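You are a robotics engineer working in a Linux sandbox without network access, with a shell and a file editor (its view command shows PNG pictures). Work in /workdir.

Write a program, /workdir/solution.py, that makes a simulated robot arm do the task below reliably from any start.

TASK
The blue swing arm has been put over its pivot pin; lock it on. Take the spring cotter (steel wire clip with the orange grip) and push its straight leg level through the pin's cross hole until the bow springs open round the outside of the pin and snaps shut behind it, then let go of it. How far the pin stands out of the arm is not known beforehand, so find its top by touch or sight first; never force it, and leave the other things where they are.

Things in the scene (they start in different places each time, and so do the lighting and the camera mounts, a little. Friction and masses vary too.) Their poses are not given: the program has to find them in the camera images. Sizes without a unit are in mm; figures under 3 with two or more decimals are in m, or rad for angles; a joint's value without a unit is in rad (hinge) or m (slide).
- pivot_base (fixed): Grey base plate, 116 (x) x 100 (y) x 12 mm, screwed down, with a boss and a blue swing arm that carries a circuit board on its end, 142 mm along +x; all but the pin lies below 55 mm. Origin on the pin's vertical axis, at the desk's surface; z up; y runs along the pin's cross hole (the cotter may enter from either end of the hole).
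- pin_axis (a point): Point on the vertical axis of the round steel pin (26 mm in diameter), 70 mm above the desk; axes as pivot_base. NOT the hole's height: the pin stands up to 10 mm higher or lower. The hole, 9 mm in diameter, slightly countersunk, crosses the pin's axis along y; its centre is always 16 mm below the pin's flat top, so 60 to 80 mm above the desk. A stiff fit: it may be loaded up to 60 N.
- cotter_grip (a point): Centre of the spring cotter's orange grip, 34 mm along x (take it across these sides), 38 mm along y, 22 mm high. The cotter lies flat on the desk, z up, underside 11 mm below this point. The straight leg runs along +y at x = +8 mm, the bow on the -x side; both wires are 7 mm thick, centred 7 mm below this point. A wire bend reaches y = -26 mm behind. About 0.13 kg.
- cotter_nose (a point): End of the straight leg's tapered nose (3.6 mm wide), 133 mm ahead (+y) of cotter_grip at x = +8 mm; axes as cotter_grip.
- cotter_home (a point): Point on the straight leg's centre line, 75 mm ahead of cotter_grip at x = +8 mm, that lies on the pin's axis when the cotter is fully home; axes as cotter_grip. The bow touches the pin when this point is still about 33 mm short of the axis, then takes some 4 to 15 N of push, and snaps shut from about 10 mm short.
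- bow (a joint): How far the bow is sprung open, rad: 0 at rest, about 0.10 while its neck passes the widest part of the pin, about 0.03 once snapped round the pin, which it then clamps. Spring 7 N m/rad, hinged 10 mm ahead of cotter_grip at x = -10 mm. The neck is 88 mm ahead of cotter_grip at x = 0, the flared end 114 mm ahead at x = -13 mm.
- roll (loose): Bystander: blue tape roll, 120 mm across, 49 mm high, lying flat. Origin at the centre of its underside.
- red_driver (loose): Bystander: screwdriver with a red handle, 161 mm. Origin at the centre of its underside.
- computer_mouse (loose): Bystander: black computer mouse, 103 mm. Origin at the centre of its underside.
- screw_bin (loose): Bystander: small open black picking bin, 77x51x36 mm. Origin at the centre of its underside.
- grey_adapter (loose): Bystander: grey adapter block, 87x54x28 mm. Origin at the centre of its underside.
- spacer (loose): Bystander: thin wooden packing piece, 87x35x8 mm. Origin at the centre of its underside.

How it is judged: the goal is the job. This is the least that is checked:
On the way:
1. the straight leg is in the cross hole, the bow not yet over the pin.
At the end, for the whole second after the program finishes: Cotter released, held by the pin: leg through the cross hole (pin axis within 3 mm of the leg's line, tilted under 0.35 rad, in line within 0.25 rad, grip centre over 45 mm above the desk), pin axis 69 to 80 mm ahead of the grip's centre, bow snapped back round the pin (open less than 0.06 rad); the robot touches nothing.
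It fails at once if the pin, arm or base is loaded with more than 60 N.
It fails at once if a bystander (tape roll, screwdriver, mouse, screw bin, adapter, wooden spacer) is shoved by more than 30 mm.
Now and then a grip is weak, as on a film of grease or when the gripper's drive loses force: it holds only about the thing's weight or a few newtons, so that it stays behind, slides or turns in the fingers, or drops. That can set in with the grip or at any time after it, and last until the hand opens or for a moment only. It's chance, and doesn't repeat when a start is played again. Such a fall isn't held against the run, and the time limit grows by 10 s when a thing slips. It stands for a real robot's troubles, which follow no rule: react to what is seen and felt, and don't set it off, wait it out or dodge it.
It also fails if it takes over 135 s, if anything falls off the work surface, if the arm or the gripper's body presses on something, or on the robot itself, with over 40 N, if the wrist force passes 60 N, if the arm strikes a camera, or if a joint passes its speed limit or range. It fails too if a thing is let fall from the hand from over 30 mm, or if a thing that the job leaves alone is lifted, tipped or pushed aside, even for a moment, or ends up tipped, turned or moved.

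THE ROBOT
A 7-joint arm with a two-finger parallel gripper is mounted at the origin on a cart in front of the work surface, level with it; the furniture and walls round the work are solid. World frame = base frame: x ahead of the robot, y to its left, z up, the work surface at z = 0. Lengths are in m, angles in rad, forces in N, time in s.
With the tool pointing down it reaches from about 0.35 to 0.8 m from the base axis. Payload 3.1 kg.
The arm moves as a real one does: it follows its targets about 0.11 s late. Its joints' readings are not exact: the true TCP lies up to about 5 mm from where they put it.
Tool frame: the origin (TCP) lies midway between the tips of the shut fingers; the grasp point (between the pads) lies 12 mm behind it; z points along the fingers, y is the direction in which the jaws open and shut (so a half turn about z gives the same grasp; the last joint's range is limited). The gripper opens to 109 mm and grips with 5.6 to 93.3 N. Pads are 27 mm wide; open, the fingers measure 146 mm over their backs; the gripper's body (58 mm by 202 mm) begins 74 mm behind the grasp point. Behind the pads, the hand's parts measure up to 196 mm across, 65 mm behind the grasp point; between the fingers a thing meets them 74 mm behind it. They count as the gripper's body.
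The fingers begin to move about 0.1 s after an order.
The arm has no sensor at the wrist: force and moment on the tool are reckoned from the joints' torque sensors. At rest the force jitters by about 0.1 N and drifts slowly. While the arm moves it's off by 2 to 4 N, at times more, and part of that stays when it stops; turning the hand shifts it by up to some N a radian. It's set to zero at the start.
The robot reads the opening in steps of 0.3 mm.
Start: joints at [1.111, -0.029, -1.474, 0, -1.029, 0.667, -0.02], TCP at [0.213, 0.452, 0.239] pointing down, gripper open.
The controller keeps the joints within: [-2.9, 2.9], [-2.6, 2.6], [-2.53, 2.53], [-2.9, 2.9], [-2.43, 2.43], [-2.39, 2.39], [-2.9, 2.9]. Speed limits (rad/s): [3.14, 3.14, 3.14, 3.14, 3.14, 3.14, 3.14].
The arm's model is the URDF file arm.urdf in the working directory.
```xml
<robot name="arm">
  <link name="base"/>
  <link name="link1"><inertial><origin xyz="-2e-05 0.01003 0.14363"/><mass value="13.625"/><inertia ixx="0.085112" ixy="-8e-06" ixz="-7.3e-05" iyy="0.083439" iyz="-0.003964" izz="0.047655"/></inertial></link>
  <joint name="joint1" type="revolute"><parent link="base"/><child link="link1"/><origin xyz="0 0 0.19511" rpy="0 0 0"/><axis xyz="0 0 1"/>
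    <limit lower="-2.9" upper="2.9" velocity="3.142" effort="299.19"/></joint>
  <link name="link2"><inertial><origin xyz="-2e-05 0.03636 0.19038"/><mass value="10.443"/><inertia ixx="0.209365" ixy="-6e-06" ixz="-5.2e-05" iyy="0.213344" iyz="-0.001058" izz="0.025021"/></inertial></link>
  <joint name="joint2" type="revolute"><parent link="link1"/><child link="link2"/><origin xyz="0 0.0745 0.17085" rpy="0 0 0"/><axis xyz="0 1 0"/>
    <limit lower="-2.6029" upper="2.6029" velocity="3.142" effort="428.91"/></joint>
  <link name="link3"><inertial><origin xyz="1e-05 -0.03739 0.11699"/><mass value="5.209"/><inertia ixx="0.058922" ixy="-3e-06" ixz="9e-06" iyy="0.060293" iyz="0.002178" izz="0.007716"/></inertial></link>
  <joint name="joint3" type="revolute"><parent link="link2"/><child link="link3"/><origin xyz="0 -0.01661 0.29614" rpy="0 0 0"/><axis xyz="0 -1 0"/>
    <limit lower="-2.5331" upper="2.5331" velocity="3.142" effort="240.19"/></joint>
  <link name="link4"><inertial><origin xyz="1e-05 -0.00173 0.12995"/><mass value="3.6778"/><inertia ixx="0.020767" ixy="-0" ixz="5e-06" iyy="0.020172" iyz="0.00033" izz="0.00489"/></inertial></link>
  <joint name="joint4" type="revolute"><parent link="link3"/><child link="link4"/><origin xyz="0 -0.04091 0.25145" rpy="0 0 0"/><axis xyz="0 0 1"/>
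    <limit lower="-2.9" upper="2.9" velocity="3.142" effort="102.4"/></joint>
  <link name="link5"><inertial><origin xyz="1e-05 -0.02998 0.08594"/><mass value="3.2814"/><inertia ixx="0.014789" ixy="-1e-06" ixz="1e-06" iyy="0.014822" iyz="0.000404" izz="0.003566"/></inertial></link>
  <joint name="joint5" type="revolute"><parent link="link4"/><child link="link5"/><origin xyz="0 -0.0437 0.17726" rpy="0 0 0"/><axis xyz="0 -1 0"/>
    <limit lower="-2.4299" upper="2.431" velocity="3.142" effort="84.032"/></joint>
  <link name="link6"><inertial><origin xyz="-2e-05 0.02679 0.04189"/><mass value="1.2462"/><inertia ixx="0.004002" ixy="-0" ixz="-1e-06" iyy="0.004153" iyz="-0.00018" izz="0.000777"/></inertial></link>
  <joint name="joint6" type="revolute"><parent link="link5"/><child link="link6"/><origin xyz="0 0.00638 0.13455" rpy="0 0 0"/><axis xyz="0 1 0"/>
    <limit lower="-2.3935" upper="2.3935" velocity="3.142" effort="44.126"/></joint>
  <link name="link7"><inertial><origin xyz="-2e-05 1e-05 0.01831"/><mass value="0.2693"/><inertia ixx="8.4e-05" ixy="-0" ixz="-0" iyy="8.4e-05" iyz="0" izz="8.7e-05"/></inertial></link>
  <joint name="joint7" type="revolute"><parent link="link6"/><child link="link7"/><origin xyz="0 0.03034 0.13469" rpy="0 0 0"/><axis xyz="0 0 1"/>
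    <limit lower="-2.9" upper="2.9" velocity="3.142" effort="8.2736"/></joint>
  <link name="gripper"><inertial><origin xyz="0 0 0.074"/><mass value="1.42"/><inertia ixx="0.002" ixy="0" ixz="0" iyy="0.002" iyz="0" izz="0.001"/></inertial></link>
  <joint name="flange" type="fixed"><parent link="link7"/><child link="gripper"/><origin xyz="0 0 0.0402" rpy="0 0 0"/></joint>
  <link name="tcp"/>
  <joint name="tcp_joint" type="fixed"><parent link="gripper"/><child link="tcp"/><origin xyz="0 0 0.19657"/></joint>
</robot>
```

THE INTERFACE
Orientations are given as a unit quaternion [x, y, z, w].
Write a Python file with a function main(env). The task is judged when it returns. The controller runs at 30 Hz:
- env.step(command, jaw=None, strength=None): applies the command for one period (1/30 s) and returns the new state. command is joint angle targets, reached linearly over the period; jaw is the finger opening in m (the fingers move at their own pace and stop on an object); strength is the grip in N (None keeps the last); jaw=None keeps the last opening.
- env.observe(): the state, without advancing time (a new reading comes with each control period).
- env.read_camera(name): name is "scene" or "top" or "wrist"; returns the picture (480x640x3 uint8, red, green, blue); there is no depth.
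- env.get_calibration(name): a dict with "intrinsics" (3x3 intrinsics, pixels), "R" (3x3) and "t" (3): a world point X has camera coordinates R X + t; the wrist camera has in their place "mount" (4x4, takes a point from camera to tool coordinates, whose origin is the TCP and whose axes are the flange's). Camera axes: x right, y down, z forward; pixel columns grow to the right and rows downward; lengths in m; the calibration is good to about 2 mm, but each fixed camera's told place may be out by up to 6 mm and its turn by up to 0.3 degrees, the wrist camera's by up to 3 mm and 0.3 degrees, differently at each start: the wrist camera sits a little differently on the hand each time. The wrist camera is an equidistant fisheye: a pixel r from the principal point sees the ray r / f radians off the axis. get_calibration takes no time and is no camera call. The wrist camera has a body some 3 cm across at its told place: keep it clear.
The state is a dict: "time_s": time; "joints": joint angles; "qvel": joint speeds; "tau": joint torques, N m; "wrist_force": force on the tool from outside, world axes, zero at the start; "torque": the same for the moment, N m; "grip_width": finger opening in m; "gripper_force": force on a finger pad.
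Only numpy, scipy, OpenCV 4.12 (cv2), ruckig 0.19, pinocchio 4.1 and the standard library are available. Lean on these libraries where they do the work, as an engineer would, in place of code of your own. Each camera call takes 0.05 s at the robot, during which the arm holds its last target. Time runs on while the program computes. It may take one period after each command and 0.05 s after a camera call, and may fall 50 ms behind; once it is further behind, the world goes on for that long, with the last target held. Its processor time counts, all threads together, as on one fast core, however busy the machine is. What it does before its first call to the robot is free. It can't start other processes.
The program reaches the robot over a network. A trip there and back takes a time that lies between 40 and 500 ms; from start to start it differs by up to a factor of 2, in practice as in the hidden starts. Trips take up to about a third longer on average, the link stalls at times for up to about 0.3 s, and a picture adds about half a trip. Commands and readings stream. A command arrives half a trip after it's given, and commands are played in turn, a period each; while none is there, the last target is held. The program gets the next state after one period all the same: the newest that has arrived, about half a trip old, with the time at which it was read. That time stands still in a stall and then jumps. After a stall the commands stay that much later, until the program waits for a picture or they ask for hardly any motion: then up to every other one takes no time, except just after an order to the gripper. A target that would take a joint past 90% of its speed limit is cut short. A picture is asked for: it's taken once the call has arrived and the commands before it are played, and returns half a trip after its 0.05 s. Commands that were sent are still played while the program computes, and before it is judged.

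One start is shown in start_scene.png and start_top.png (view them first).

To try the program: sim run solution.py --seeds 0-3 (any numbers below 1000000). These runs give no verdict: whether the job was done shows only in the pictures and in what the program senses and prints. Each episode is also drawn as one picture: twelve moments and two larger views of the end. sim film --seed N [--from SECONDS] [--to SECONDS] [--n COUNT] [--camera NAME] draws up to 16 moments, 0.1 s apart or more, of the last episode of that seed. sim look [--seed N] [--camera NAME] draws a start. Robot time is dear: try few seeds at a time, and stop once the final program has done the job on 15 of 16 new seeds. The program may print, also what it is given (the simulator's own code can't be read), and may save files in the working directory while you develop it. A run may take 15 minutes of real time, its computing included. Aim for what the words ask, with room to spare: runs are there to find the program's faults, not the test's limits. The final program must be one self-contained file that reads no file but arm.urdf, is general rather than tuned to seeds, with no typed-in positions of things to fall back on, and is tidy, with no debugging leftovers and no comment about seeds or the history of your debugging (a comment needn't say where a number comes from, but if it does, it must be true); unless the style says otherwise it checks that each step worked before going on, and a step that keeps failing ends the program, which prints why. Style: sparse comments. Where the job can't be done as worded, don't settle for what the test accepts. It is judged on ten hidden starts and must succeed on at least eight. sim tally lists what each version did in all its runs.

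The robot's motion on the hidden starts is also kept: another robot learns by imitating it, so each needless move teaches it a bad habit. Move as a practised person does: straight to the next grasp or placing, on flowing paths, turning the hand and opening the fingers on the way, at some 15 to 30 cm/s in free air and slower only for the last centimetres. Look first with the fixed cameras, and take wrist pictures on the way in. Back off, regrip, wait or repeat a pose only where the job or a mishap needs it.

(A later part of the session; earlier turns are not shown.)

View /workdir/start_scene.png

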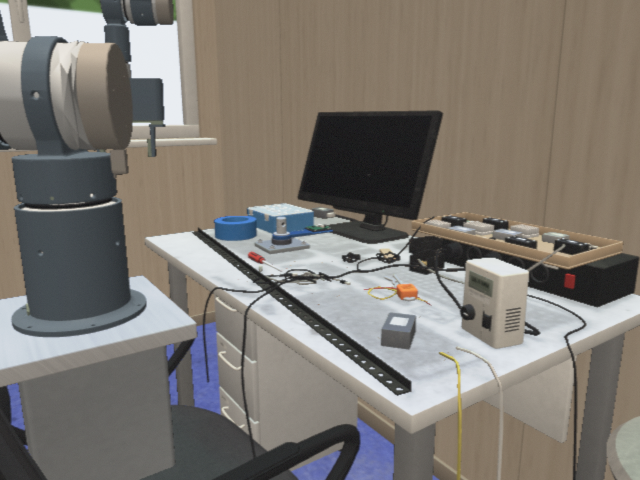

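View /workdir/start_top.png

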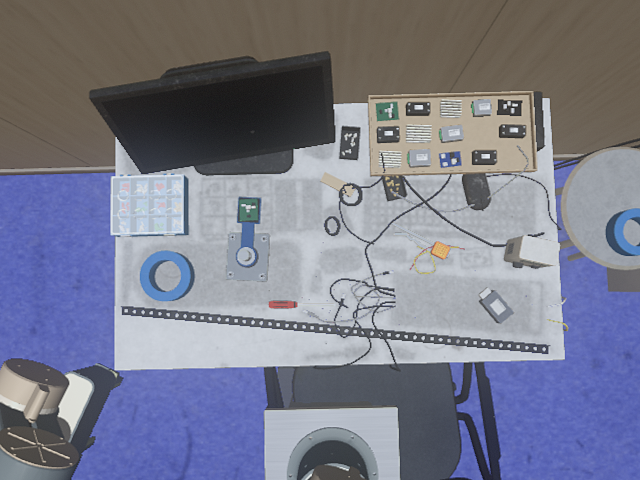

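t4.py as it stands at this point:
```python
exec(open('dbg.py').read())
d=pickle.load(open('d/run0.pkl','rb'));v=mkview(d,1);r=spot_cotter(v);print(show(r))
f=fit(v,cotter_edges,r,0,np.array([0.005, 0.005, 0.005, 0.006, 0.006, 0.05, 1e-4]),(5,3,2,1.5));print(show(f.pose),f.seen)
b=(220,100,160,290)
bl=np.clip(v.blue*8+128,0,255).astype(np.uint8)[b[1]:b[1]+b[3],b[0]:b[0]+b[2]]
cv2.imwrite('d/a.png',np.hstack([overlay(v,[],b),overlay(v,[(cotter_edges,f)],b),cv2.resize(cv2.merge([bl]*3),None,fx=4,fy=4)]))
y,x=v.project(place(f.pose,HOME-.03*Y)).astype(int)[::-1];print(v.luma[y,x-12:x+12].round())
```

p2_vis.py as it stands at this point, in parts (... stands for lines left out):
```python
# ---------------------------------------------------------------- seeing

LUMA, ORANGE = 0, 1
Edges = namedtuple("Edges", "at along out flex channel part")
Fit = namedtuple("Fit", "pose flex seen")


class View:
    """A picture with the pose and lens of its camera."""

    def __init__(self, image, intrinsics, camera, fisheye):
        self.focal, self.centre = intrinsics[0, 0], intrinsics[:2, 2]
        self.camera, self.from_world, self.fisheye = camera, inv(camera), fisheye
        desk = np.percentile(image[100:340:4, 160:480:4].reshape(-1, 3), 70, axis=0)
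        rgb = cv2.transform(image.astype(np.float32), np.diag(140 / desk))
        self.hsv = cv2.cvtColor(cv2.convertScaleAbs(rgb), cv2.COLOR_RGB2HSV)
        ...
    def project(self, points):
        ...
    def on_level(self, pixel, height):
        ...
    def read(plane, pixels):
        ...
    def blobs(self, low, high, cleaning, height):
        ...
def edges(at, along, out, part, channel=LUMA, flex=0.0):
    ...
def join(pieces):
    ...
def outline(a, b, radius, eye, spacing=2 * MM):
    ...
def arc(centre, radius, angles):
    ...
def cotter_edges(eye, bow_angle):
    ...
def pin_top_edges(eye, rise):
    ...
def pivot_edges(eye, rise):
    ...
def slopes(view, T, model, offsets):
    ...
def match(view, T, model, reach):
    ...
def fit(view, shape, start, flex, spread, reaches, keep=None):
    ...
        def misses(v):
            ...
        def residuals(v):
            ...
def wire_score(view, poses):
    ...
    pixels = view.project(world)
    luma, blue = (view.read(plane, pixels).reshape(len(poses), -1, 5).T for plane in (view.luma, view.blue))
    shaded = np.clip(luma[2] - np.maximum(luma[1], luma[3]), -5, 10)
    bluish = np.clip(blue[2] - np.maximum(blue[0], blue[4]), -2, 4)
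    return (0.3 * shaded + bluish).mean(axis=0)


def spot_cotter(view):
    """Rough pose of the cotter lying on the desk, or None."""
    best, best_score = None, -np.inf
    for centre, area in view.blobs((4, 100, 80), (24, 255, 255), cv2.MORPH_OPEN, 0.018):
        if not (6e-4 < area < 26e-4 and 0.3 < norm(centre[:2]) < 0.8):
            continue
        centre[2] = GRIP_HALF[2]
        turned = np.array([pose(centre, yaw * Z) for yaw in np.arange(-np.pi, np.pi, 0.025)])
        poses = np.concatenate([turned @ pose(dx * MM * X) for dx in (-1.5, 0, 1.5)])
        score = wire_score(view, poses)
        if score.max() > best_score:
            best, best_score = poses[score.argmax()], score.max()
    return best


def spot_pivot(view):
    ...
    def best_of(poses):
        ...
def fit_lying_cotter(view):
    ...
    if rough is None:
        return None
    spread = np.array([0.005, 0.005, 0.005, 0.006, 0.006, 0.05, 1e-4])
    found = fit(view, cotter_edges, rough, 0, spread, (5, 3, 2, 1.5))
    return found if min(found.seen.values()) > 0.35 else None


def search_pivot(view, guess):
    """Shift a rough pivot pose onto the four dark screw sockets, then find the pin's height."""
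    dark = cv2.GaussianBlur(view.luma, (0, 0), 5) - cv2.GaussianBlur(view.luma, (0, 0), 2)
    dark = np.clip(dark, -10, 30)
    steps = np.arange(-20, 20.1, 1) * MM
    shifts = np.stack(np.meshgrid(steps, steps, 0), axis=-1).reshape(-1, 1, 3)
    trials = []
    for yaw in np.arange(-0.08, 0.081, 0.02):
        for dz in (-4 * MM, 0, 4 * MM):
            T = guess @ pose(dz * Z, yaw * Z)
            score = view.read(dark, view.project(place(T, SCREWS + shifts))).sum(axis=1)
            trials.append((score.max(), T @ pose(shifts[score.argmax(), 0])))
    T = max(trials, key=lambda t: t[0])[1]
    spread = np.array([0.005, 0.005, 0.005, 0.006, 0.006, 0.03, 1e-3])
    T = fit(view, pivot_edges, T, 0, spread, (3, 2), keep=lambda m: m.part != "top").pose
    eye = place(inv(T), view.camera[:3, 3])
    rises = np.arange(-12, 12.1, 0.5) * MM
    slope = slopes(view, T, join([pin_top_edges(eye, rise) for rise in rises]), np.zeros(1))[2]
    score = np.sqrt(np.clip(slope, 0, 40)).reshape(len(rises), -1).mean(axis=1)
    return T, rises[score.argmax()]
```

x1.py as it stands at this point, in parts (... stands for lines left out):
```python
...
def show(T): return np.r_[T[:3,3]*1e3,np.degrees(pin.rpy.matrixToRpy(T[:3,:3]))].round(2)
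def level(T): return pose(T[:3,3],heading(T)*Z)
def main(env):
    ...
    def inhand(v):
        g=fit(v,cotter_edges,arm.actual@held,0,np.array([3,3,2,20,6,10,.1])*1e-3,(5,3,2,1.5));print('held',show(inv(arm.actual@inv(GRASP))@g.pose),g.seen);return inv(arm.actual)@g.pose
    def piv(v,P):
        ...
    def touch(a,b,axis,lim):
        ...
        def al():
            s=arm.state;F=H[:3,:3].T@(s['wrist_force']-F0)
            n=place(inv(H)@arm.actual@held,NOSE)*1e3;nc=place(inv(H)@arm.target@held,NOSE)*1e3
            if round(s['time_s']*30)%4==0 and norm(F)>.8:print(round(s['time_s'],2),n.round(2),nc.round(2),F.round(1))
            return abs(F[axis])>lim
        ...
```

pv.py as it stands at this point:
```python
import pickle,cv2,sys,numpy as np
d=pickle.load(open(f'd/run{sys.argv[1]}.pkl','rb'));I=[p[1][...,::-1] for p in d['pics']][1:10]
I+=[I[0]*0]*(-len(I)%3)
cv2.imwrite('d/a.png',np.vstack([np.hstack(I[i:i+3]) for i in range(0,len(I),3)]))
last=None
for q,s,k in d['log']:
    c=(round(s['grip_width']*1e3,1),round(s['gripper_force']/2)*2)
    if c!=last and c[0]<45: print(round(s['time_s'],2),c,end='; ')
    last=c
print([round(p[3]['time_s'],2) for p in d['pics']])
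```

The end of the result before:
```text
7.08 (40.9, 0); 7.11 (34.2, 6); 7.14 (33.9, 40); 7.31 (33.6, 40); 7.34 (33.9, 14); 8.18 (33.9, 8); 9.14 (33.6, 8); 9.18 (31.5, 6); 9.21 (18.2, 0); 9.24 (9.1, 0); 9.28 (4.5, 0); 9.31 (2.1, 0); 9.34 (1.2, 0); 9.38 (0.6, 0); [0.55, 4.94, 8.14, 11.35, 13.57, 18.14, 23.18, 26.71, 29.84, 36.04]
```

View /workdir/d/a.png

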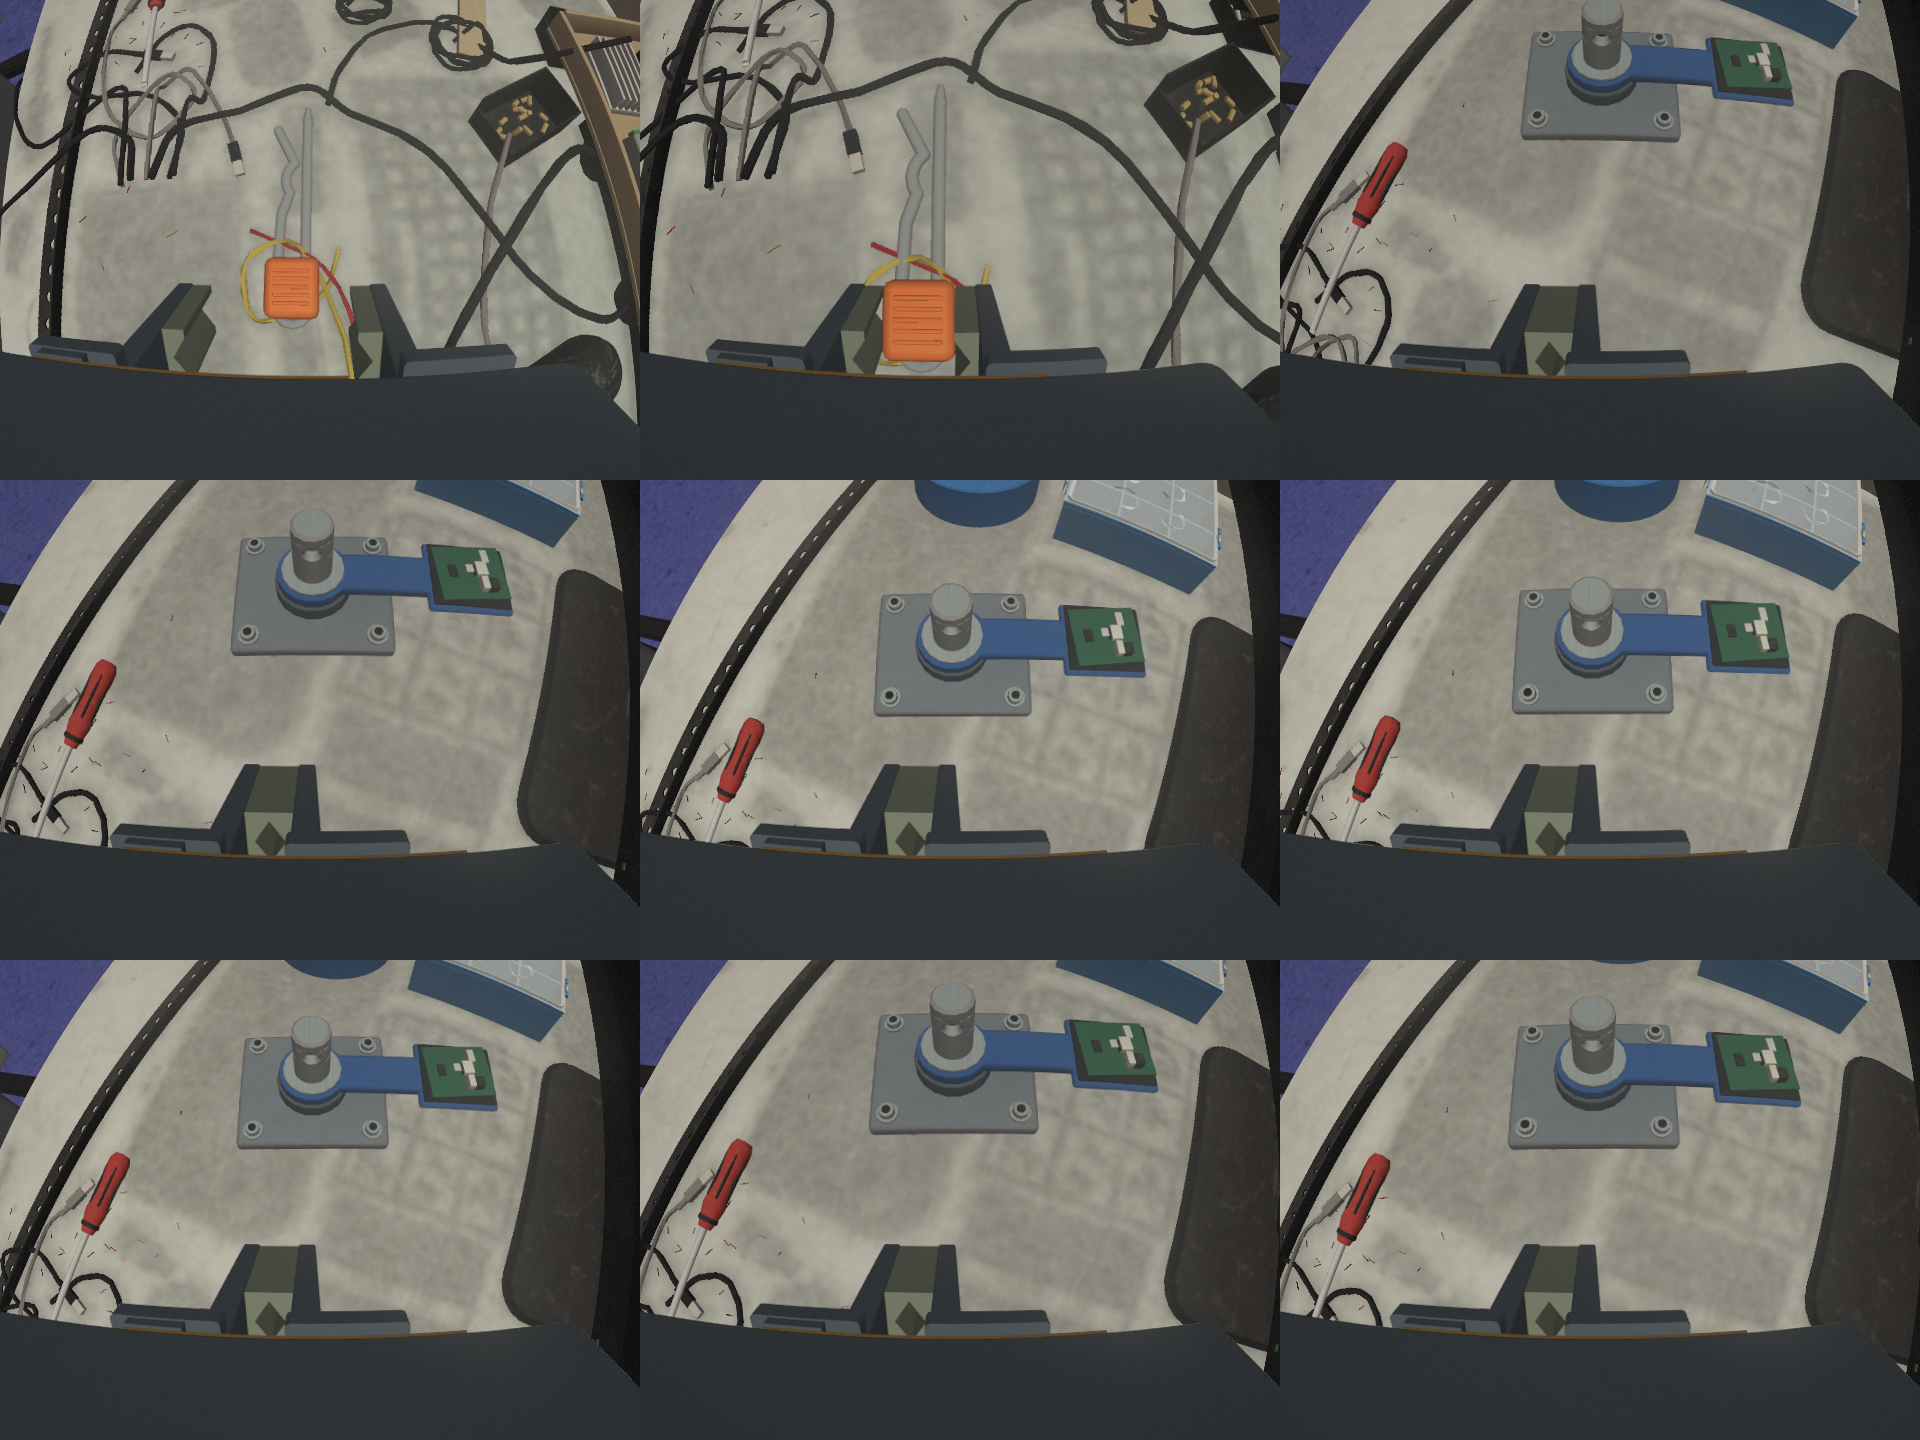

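```bash
cd /workdir; cat > t4.py <<'E'
exec(open('dbg.py').read())
d=pickle.load(open('d/run1.pkl','rb'));r=fit_lying_cotter(mkview(d,1)).pose;v=mkview(d,2)
f=fit(v,cotter_edges,r,0,np.array([3,3,2,20,6,10,.1])*1e-3,(5,3,2,1.5));print(show(r),show(f.pose),f.seen)
g=fit_lying_cotter(v);print(show(g.pose),g.seen)
b=(200,70,160,310)
cv2.imwrite('d/a.png',np.hstack([overlay(v,[(cotter_edges,(r,0))],b),overlay(v,[(cotter_edges,f)],b),overlay(v,[(cotter_edges,g)],b)]))
for q,s,k in d['log']:
    if 6.3<s['time_s']<9.3: print(round(s['time_s'],2),s['gripper_force'].__round__(1),s['grip_width'],s['wrist_force'].round(1),(fk(s['joints'])[:3,3]*1e3).round(1),k)
E
python3 t4.py
```

View /workdir/d/a.png

```text
[ 491.99 -245.51   10.66    0.03   -0.01   -8.61] [ 488.72 -244.15   10.82   -0.1    -0.02   -8.64] {'bow': np.float64(0.9383561643835616), 'grip': np.float64(0.875), 'leg': np.float64(0.97)}
[ 488.71 -244.14   10.75   -0.07   -0.03   -8.64] {'bow': np.float64(0.9383561643835616), 'grip': np.float64(0.875), 'leg': np.float64(0.97)}
6.31 0.0 0.066054 [-1.1  1.1 -1.5] [ 492.5 -247.9   36.7] {}
6.34 0.0 0.066054 [-1.2  1.  -1.6] [ 492.5 -246.7   33.6] {'jaw': 0, 'strength': 40}
6.38 0.0 0.066054 [-1.2  0.6 -1.6] [ 492.5 -245.6   30.6] {}
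6.41 0.0 0.066054 [-1.   0.9 -0.7] [ 492.6 -244.5   27.7] {}
6.44 0.0 0.066054 [-0.4  1.5 -1. ] [ 492.6 -243.5   24.9] {}
6.47 0.0 0.066054 [ 0.9  0.9 -1.8] [ 492.6 -242.5   22.3] {}
6.51 0.0 0.066054 [ 1.3  0.4 -1.3] [ 492.6 -241.7   20. ] {}
6.54 0.0 0.066054 [ 1.4  1.1 -1.5] [ 492.6 -240.9   17.9] {}
6.58 0.0 0.066054 [ 1.7  1.6 -1.8] [ 492.6 -240.2   16.1] {}
6.61 0.0 0.066054 [ 1.7  1.2 -1.7] [ 492.6 -239.7   14.6] {}
6.64 0.0 0.066054 [ 2.   1.4 -1.2] [ 492.7 -239.3   13.4] {}
6.67 0.0 0.066054 [ 1.7  1.5 -1. ] [ 492.8 -239.    12.5] {}
6.71 0.0 0.066054 [ 1.3  1.5 -0.7] [ 492.8 -238.9   11.9] {}
6.74 0.0 0.066054 [ 1.6  1.2 -0.7] [ 493.  -238.8   11.5] {}
6.78 0.0 0.066054 [ 1.6  1.2 -0.6] [ 493.1 -238.9   11.2] {}
6.81 0.0 0.066054 [ 1.9  1.4 -0.6] [ 493.2 -238.9   11.1] {}
6.84 0.0 0.066054 [ 1.6  1.4 -0.7] [ 493.3 -239.    11.1] {}
6.88 0.0 0.066054 [ 1.7  1.5 -0.6] [ 493.3 -239.    11.1] {}
6.91 0.0 0.066054 [ 1.7  1.4 -0.5] [ 493.4 -239.1   11.1] {}
6.94 0.0 0.06362999999999999 [ 1.9  1.5 -0.6] [ 493.4 -239.1   11.1] {}
6.97 0.0 0.059085 [ 1.8  1.5 -0.5] [ 493.4 -239.1   11.1] {}
7.01 0.0 0.053631 [ 1.9  1.3 -0.5] [ 493.3 -239.    11. ] {}
7.04 0.0 0.047268 [ 2.   1.4 -0.6] [ 493.3 -239.    11. ] {}
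7.08 0.0 0.040905 [ 1.9  1.3 -0.5] [ 493.3 -238.9   11. ] {}
7.11 6.2 0.034239 [ 2.5  0.9 -0.6] [ 493.4 -239.    11. ] {}
7.14 39.6 0.033936 [ 1.5  1.1 -0.7] [ 493.3 -239.    11. ] {}
7.17 39.6 0.033936 [ 1.7  1.  -0.1] [ 493.3 -239.    10.9] {}
7.21 39.6 0.033936 [1.6 0.7 0.4] [ 493.3 -239.    10.9] {}
7.24 39.6 0.033936 [1.6 0.8 0.3] [ 493.3 -239.    10.9] {}
7.28 39.6 0.033936 [1.5 0.5 0.8] [ 493.3 -239.    10.9] {}
7.31 40.2 0.033632999999999996 [ 2.3  1.4 -0.3] [ 493.3 -239.    10.9] {}
7.34 13.4 0.033936 [1.7 0.8 0.8] [ 493.3 -238.9   10.8] {}
8.18 7.8 0.033936 [1.6 0.7 0.7] [ 493.2 -238.7   10.6] {}
8.21 7.8 0.033936 [1.5 0.6 0.6] [ 493.2 -238.7   10.6] {}
8.24 7.8 0.033936 [1.5 0.6 0.7] [ 493.2 -238.7   10.6] {}
8.28 7.8 0.033936 [1.5 0.6 0.6] [ 493.2 -238.7   10.6] {}
8.31 7.8 0.033936 [1.6 0.6 0.8] [ 493.2 -238.7   10.6] {}
8.34 7.8 0.033936 [1.7 0.5 0.7] [ 493.2 -238.7   10.6] {}
8.38 7.8 0.033936 [1.5 0.6 0.7] [ 493.2 -238.7   10.6] {}
8.41 7.8 0.033936 [1.5 0.7 0.7] [ 493.2 -238.7   10.6] {}
8.44 7.8 0.033936 [1.5 0.7 0.7] [ 493.2 -238.7   10.6] {}
8.47 7.8 0.033936 [1.6 0.6 0.7] [ 493.2 -238.7   10.6] {}
8.51 7.8 0.033936 [1.6 0.5 0.8] [ 493.2 -238.7   10.6] {}
8.54 7.8 0.033936 [1.6 0.6 0.7] [ 493.2 -238.7   10.6] {}
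8.57 7.8 0.033936 [1.5 0.5 0.7] [ 493.2 -238.7   10.6] {}
8.61 7.8 0.033936 [1.6 0.6 0.8] [ 493.2 -238.7   10.6] {}
8.64 7.8 0.033936 [1.5 0.6 0.7] [ 493.2 -238.7   10.6] {}
8.68 7.8 0.033936 [1.6 0.6 0.7] [ 493.2 -238.7   10.6] {}
8.71 7.8 0.033936 [1.6 0.5 0.7] [ 493.2 -238.7   10.6] {}
8.74 7.8 0.033936 [1.6 0.6 0.7] [ 493.2 -238.7   10.6] {}
8.78 7.8 0.033936 [1.5 0.6 0.6] [ 493.2 -238.7   10.6] {}
8.81 7.8 0.033936 [1.6 0.7 0.7] [ 493.2 -238.7   10.6] {}
8.84 7.8 0.033936 [1.5 0.5 0.8] [ 493.2 -238.7   10.6] {}
8.88 7.8 0.033936 [1.3 0.3 0.7] [ 493.2 -238.6   10.6] {}
8.91 7.8 0.033936 [ 1.3  0.1 -0.9] [ 493.1 -238.4   10.7] {}
8.94 7.8 0.033936 [ 1.4  0.3 -2. ] [ 492.8 -237.7   11. ] {}
8.97 7.8 0.033936 [ 0.8  1.4 -2.8] [ 492.3 -236.7   11.8] {}
9.01 7.8 0.033936 [ 1.   1.1 -3.4] [ 491.9 -235.9   13.3] {}
9.04 7.8 0.033936 [ 0.8  0.7 -3.8] [ 491.9 -235.3   15.3] {}
9.07 7.8 0.033936 [ 1.  -0.4 -3.4] [ 492.4 -234.9   18. ] {}
9.11 7.8 0.033936 [ 0.1 -1.6 -2.7] [ 493.4 -234.1   21.2] {}
9.14 7.7 0.033632999999999996 [ 0.5 -1.7 -1.6] [ 494.7 -232.8   24.7] {}
9.18 5.4 0.031512 [ 1.1 -2.  -1.4] [ 496.4 -230.8   28.4] {}
9.21 0.0 0.018179999999999998 [ 1.  -0.9  0.2] [ 498.2 -227.7   32.1] {}
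9.24 0.0 0.009089999999999999 [ 1.3 -0.2 -0.8] [ 500.2 -223.9   35.7] {}
9.28 0.0 0.0045449999999999996 [ 0.2  0.6 -2. ] [ 502.3 -219.4   39. ] {}
```

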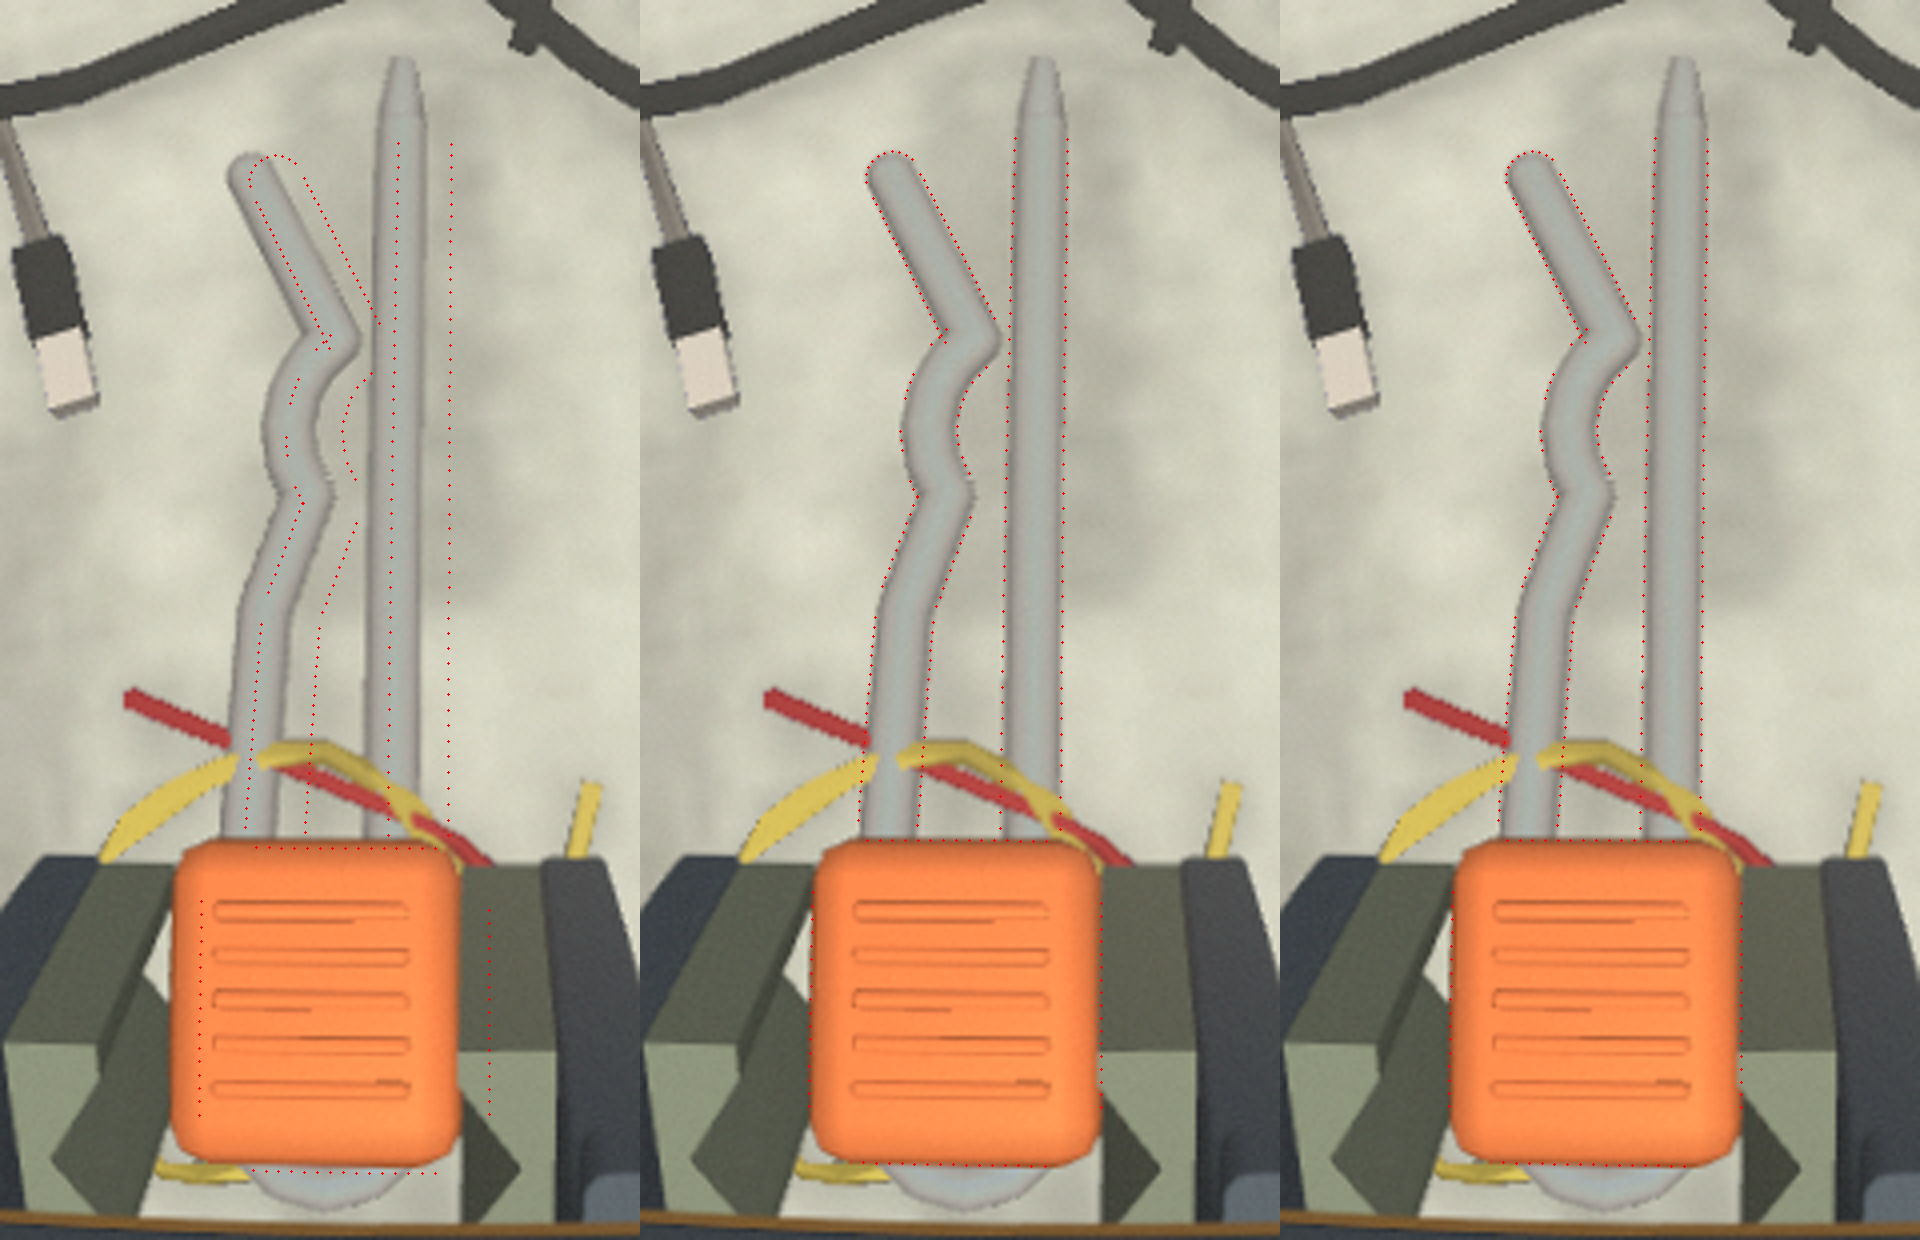

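```bash
cd /workdir; python3 - <<'E'
s=open('p2_vis.py').read()
s=s.replace('''def search_pivot''','''def fit_held_cotter(view, expected):
    """The cotter near where it should be, allowing for sliding and turning between the pads."""
    top = place(expected, 7 * MM * Z)
    centres = [centre for centre, area in grip_blobs(view, top[2]) if norm(centre - top) < 0.04]
    if not centres:
        return None
    T = pose(centres[0] - top) @ expected
    T = fit(view, cotter_edges, T, 0, HELD_SPREAD, (4, 2), keep=lambda m: m.part == "grip").pose
    model = cotter_edges(place(inv(T), view.camera[:3, 3]), 0)
    turned = [T @ pose(turn=pitch * X) for pitch in np.arange(-0.2, 0.1, 0.01)]
    T = max(turned, key=lambda T: np.clip(slopes(view, T, model, np.zeros(1))[2], 0, 20).sum())
    return fit(view, cotter_edges, T, 0, HELD_SPREAD * (1, 1, 1, 4, 1, 1, 1), (3, 2, 1.5))


def search_pivot''')
s=s.replace('''def spot_cotter''','''def grip_blobs(view, height):
    return view.blobs((4, 100, 80), (24, 255, 255), cv2.MORPH_OPEN, height)


def spot_cotter''').replace("in view.blobs((4, 100, 80), (24, 255, 255), cv2.MORPH_OPEN, 0.018)","in grip_blobs(view, 0.018)")
s=s.replace('''

class View''','''HELD_SPREAD = np.array([0.003, 0.003, 0.001, 0.01, 0.006, 0.01, 1e-4])


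class View''',1).replace('seen")\nHELD','seen")\nHELD')
open('p2_vis.py','w').write(s)
s=open('x1.py').read()
s=s.replace("fit(v,cotter_edges,arm.actual@held,0,np.array([3,3,2,20,6,10,.1])*1e-3,(5,3,2,1.5))","fit_held_cotter(v,arm.actual@held)").replace("and norm(F)>.8","and abs(F[axis])>.8").replace("%4==0","%3==0")
open('x1.py','w').write(s)
E
grep -n -B2 -A3 "^HELD" p2_vis.py;cat p1_head.py p2_vis.py p3_arm.py x1.py logwrap.py > e2.py; sim run e2.py --seeds 1 | sed 's/np.float64//g'; python3 pv.py 2
```

View /workdir/d/a.png

```text
5-Edges = namedtuple("Edges", "at along out flex channel part")
6-Fit = namedtuple("Fit", "pose flex seen")
7:HELD_SPREAD = np.array([0.003, 0.003, 0.001, 0.01, 0.006, 0.01, 1e-4])
8-
9-
10-class View:
seed 1: ran (38.85 s, 0.12 s of it while the program computed)
  peaks (forces smoothed over 0.04 s; joint_speed as a share of its limit): {'wrist_N': 9.96, 'joint_speed': 0.42}
  printed:
    [ 495.78 -234.89   11.      0.      0.     -8.11] [ 492.   -245.52   10.69    0.02   -0.02   -8.61] {'bow': (0.9246575342465754), 'grip': (0.875), 'leg': (0.96)}
    held [-3.62  0.99 -0.11 -0.08  0.15 -0.04] {'bow': (0.9315068493150684), 'grip': (0.8125), 'leg': (0.96)}
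    held [-3.53  0.02 -0.66 -3.64  0.41 -0.06] {'bow': (0.8287671232876712), 'grip': (0.796875), 'leg': (0.89)}
    piv [525.82 189.96   0.01   0.14   0.09  20.7 ] 0.00250241636856963 {'screws': (1.0), 'top': (0.7083333333333334), 'washer': (0.9791666666666666)}
    held [-3.51  0.02 -0.59 -3.94  0.58 -0.05] {'bow': (0.7191780821917808), 'grip': (0.796875), 'leg': (0.69)}
    piv [525.9  189.55   0.09   0.2    0.1   20.58] 0.0025748035226900346 {'screws': (1.0), 'top': (0.6666666666666666), 'washer': (0.8333333333333334)}
    top: expect 19.5
    held [-3.43  0.01 -0.17 -3.37  0.7  -0.03] {'bow': (0.6095890410958904), 'grip': (0.78125), 'leg': (0.6)}
    held [-3.52  0.02 -0.62 -3.98  0.75 -0.11] {'bow': (0.6712328767123288), 'grip': (0.828125), 'leg': (0.58)}
    face
    held [-3.52 -0.02 -0.6  -4.32  0.81 -0.06] {'bow': (0.6986301369863014), 'grip': (0.828125), 'leg': (0.65)}
    log 2
seed 1 drawn, picture: /workdir/pics/film_12_1.png
1 run
6.95 (40.9, 0); 6.98 (34.2, 6); 7.02 (33.9, 40); 7.18 (33.6, 40); 7.22 (33.9, 40); 8.95 (33.6, 40); [0.55, 4.88, 8.02, 11.26, 13.46, 17.98, 23.02, 26.55, 29.68, 35.88]
```

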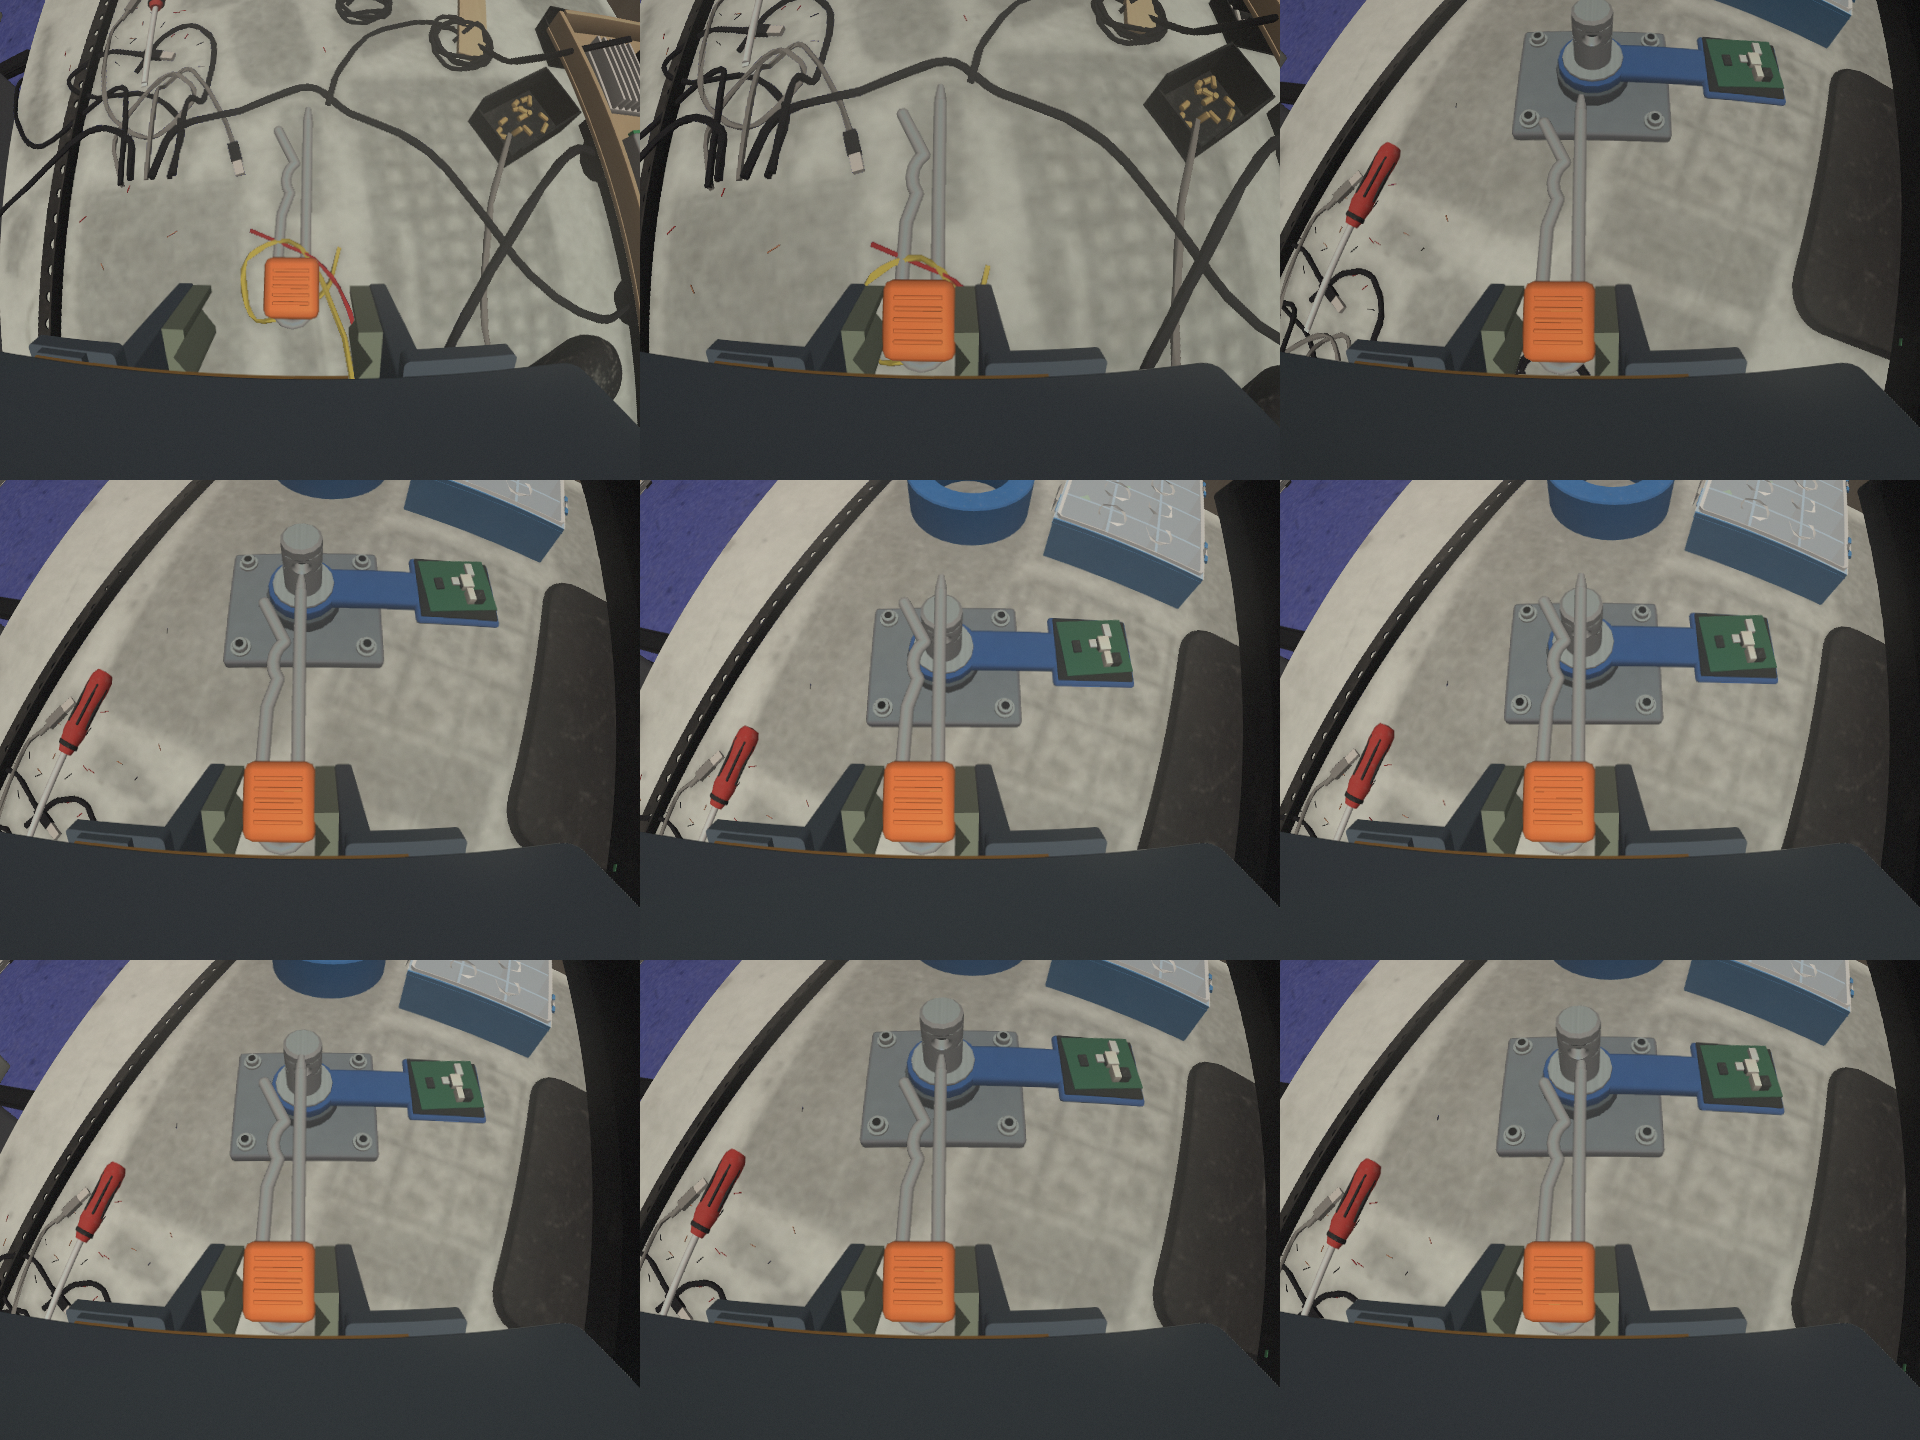

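```bash
cd /workdir; cat > t5.py <<'E'
exec(open('dbg.py').read())
import sys
exec(open('x1.py').read().split('def main')[0])
d=pickle.load(open(f'd/run{sys.argv[1]}.pkl','rb'));P=spot_pivot(mkview(d,0));c=fit_lying_cotter(mkview(d,1)).pose
held=inv(GRASP);Hs={};hs={}
for i in range(2,len(d['pics'])):
    v=mkview(d,i);A=fk(d['pics'][i][3]['joints']);g=fit_held_cotter(v,A@held);held=inv(A)@g.pose;hs[i]=held
    if i>2:
        T,r=search_pivot(v,P);f=fit(v,pivot_edges,T,r,np.array([5,5,5,6,6,30,3])*1e-3,(2,1.5));Hs[i]=level(f.pose@pose((HOLE_Z+f.flex)*Z))
        print(i,d['pics'][i][3]['time_s'],show(GRASP@held),'hole',show(Hs[i]),'nose',(place(inv(Hs[i])@g.pose,NOSE)*1e3).round(2))
for i in (5,8):
    t0=d['pics'][i][3]['time_s'];F0=d['pics'][i][3]['wrist_force'];H=Hs[4]
    for q,s,k in d['log'][::5]:
        if t0+.5<s['time_s']<d['pics'][i+1][3]['time_s']: print(round(s['time_s'],2),(place(inv(H)@fk(s['joints'])@hs[i-1],NOSE)*1e3).round(2),(place(inv(H)@fk(q)@hs[i-1],NOSE)*1e3).round(2),(H[:3,:3].T@(s['wrist_force']-F0)).round(1),(H[:3,:3].T@s['torque']).round(2))
E
python3 t5.py 2
```

```text
3 11.2583 [-3.53  0.02 -0.65 -3.64  0.42 -0.06] hole [525.98 189.83  72.5    0.    -0.    20.7 ] nose [ -5.32 -48.8  -11.7 ]
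4 13.4583 [-3.51  0.02 -0.59 -3.94  0.59 -0.05] hole [526.09 189.38  72.63   0.    -0.    20.58] nose [  0.08 -19.54  -0.79]
5 17.9833 [-3.49  0.01 -0.5  -3.89  0.68 -0.04] hole [526.24 189.45  72.72   0.    -0.    20.64] nose [-0.13 17.96 23.69]
6 23.0167 [-3.43  0.01 -0.17 -3.38  0.77 -0.03] hole [526.23 189.44  72.7    0.    -0.    20.62] nose [-0.07 18.03 17.69]
7 26.55 [-3.51  0.02 -0.56 -4.03  0.9  -0.13] hole [526.2  189.25  72.51   0.    -0.    20.6 ] nose [  0.05 -19.9   25.03]
8 29.6833 [-3.52  0.02 -0.62 -4.05  0.94 -0.12] hole [526.17 189.4   72.55   0.    -0.    20.61] nose [ -0.17 -16.02 -10.16]
9 35.8833 [-3.52 -0.02 -0.59 -4.36  0.94 -0.08] hole [526.28 189.46  72.51   0.    -0.    20.63] nose [  1.49  -8.28 -11.83]
18.55 [ 0.03 17.98 23.56] [ 0.   17.99 22.88] [-0.  -0.   0.1] [-0.94 -0.07  0.06]
18.72 [ 0.04 17.98 23.57] [ 0.   17.99 22.4 ] [ 0.  -0.   0.1] [-0.95 -0.06  0.06]
18.88 [ 0.04 17.97 23.56] [ 0.   17.99 21.9 ] [-0.  -0.1  0.1] [-0.94 -0.06  0.03]
19.05 [ 0.1  17.97 23.4 ] [ 0.   17.99 21.4 ] [ 0.1 -0.2 -0. ] [-0.95 -0.06  0.04]
19.22 [ 0.04 18.   23.24] [ 0.   17.99 20.9 ] [-0.1 -0.4  0.2] [-0.96 -0.08  0.05]
19.38 [ 0.01 18.03 22.96] [ 0.   17.99 20.4 ] [ 0.3 -0.5  0.2] [-0.98 -0.11  0.06]
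19.55 [-0.15 18.14 21.98] [ 0.   17.99 19.9 ] [ 0.1 -0.7 -0. ] [-0.99 -0.07  0.07]
19.72 [-0.03 18.05 21.33] [ 0.   17.99 19.4 ] [-0.3 -0.5  0.2] [-0.97 -0.05  0.04]
19.88 [ 0.03 18.05 20.79] [ 0.   17.99 18.9 ] [-0.4 -1.  -0.1] [-0.99 -0.03  0.04]
20.05 [ 0.05 18.13 20.27] [ 0.   17.99 18.4 ] [-0.5 -1.  -0. ] [-0.98 -0.03  0.07]
20.22 [ 0.09 18.12 19.78] [ 0.   17.99 17.9 ] [-0.5 -0.8 -0.1] [-0.98 -0.03  0.01]
20.38 [ 0.08 18.12 19.29] [ 0.   17.99 17.4 ] [-0.1 -0.8 -0.3] [-0.97 -0.06  0.05]
20.55 [ 0.11 18.12 18.8 ] [ 0.   17.99 16.9 ] [-0.2 -1.1 -0.4] [-0.99 -0.09  0.06]
20.72 [ 0.1  18.13 18.31] [ 0.   17.99 16.45] [-0.4 -1.4  0.1] [-1.02 -0.04  0.06]
20.88 [ 0.13 18.1  17.82] [ 0.   17.99 16.15] [-0.5 -1.5 -0.1] [-1.01 -0.04  0.03]
21.05 [ 0.13 18.11 17.31] [ 0.   17.99 16.04] [-0.4 -1.6  0. ] [-1.02 -0.05  0.08]
21.22 [ 0.14 18.13 17.02] [ 0.   17.99 16.03] [-0.1 -2.1  1. ] [-0.89 -0.07  0.09]
21.38 [ 0.12 18.1  16.72] [ 0.   17.99 16.03] [-0.1 -1.9  2.1] [-0.61 -0.12  0.03]
21.55 [ 0.1  18.06 16.5 ] [ 0.   17.99 16.03] [ 0.1 -1.8  3.1] [-0.45 -0.12  0.03]
21.72 [ 0.1  18.05 16.37] [ 0.   17.99 16.03] [ 0.  -2.   3.5] [-0.34 -0.15 -0.  ]
21.88 [ 0.11 18.05 16.26] [ 0.   17.99 16.03] [ 0.2 -2.1  4.1] [-0.3  -0.17  0.  ]
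22.05 [ 0.11 18.04 16.2 ] [ 0.   17.99 16.03] [ 0.2 -2.4  4.2] [-0.22 -0.16 -0.02]
22.22 [ 0.1  18.02 16.14] [ 0.   17.99 16.03] [ 0.1 -2.2  4.5] [-0.22 -0.18 -0.03]
30.28 [  0.01 -15.96 -10.08] [  0.02 -15.29 -10.05] [-0.3  0.  -0.1] [-0.91 -0.31  0.25]
30.45 [  0.   -15.95 -10.07] [  0.02 -14.8  -10.05] [-0.2  0.2 -0.1] [-0.92 -0.34  0.26]
30.62 [ -0.07 -15.72 -10.14] [  0.02 -14.3  -10.05] [-0.3  0.1  0. ] [-0.9  -0.31  0.26]
30.78 [ -0.12 -15.44 -10.47] [  0.02 -13.8  -10.05] [-0.1  0.5 -0.1] [-0.9  -0.32  0.24]
30.95 [ -0.18 -14.89 -10.79] [  0.02 -13.3  -10.05] [-0.   0.2 -0.2] [-0.93 -0.34  0.25]
31.12 [  0.11 -14.63 -10.45] [  0.02 -12.8  -10.05] [-0.3  0.1 -0.3] [-0.9  -0.33  0.23]
31.28 [  0.35 -14.32 -10.22] [  0.02 -12.3  -10.05] [-0.6 -0.1 -0.3] [-0.91 -0.32  0.24]
31.45 [  0.11 -13.67 -10.12] [  0.02 -11.8  -10.05] [-0.8 -0.2 -0.3] [-0.91 -0.3   0.23]
31.62 [  0.09 -13.16 -10.08] [  0.02 -11.3  -10.05] [-1.1 -0.1 -0.1] [-0.95 -0.26  0.2 ]
31.78 [  0.15 -12.83 -10.13] [  0.02 -10.8  -10.05] [-1.2 -0.4 -0.3] [-1.   -0.23  0.21]
31.95 [  0.26 -12.52 -10.18] [  0.02 -10.3  -10.05] [-1.4 -1.1 -0.3] [-1.14 -0.24  0.2 ]
32.12 [  0.31 -12.17 -10.24] [  0.02  -9.8  -10.05] [-1.5 -2.  -0.3] [-1.31 -0.24  0.23]
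32.28 [  0.34 -11.76 -10.29] [  0.02  -9.3  -10.05] [-1.7 -3.  -0.2] [-1.51 -0.19  0.21]
32.45 [  0.39 -11.34 -10.3 ] [  0.02  -8.8  -10.05] [-2.  -3.8  0.1] [-1.69 -0.15  0.21]
32.62 [  0.41 -10.9  -10.33] [  0.02  -8.3  -10.05] [-2.5 -4.8  0.3] [-1.92 -0.11  0.23]
32.78 [  0.43 -10.52 -10.38] [  0.02  -7.8  -10.05] [-2.7 -5.3  0.4] [-2.01 -0.08  0.23]
32.95 [  0.49 -10.23 -10.45] [  0.02  -7.3  -10.05] [-2.8 -5.9  0.7] [-2.08 -0.05  0.27]
33.12 [  0.56  -9.99 -10.51] [  0.02  -6.8  -10.05] [-3.2 -6.5  0.6] [-2.17 -0.01  0.3 ]
33.28 [  0.66  -9.71 -10.62] [  0.02  -6.3  -10.05] [-3.2 -6.9  0.8] [-2.28 -0.01  0.28]
33.45 [  0.76  -9.47 -10.7 ] [  0.02  -5.8  -10.05] [-3.3 -7.5  0.7] [-2.36  0.04  0.29]
33.62 [  0.87  -9.25 -10.78] [  0.02  -5.37 -10.05] [-3.8 -7.9  0.9] [-2.47  0.07  0.29]
33.78 [  0.96  -9.   -10.86] [  0.02  -5.12 -10.05] [-3.7 -8.6  0.9] [-2.53  0.1   0.31]
33.95 [  1.12  -8.76 -10.97] [  0.02  -5.03 -10.05] [-3.9 -9.   0.9] [-2.63  0.09  0.3 ]
34.12 [  1.33  -8.56 -11.05] [  0.02  -5.03 -10.05] [-3.7 -9.4  0.9] [-2.71  0.05  0.29]
34.28 [  1.48  -8.39 -11.13] [  0.02  -5.03 -10.05] [-3.7 -9.8  0.8] [-2.81  0.05  0.28]
34.45 [  1.61  -8.27 -11.14] [  0.02  -5.03 -10.05] [-3.8 -9.8  1. ] [-2.82  0.05  0.25]
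34.62 [  1.67  -8.18 -11.15] [  0.02  -5.03 -10.05] [-3.6 -9.6  1.1] [-2.79  0.04  0.19]
34.78 [  1.73  -8.19 -11.14] [  0.02  -5.03 -10.05] [-3.6 -9.6  0.9] [-2.81  0.01  0.18]
34.95 [  1.77  -8.18 -11.14] [  0.02  -5.03 -10.05] [-3.5 -9.8  0.9] [-2.78 -0.02  0.19]
```

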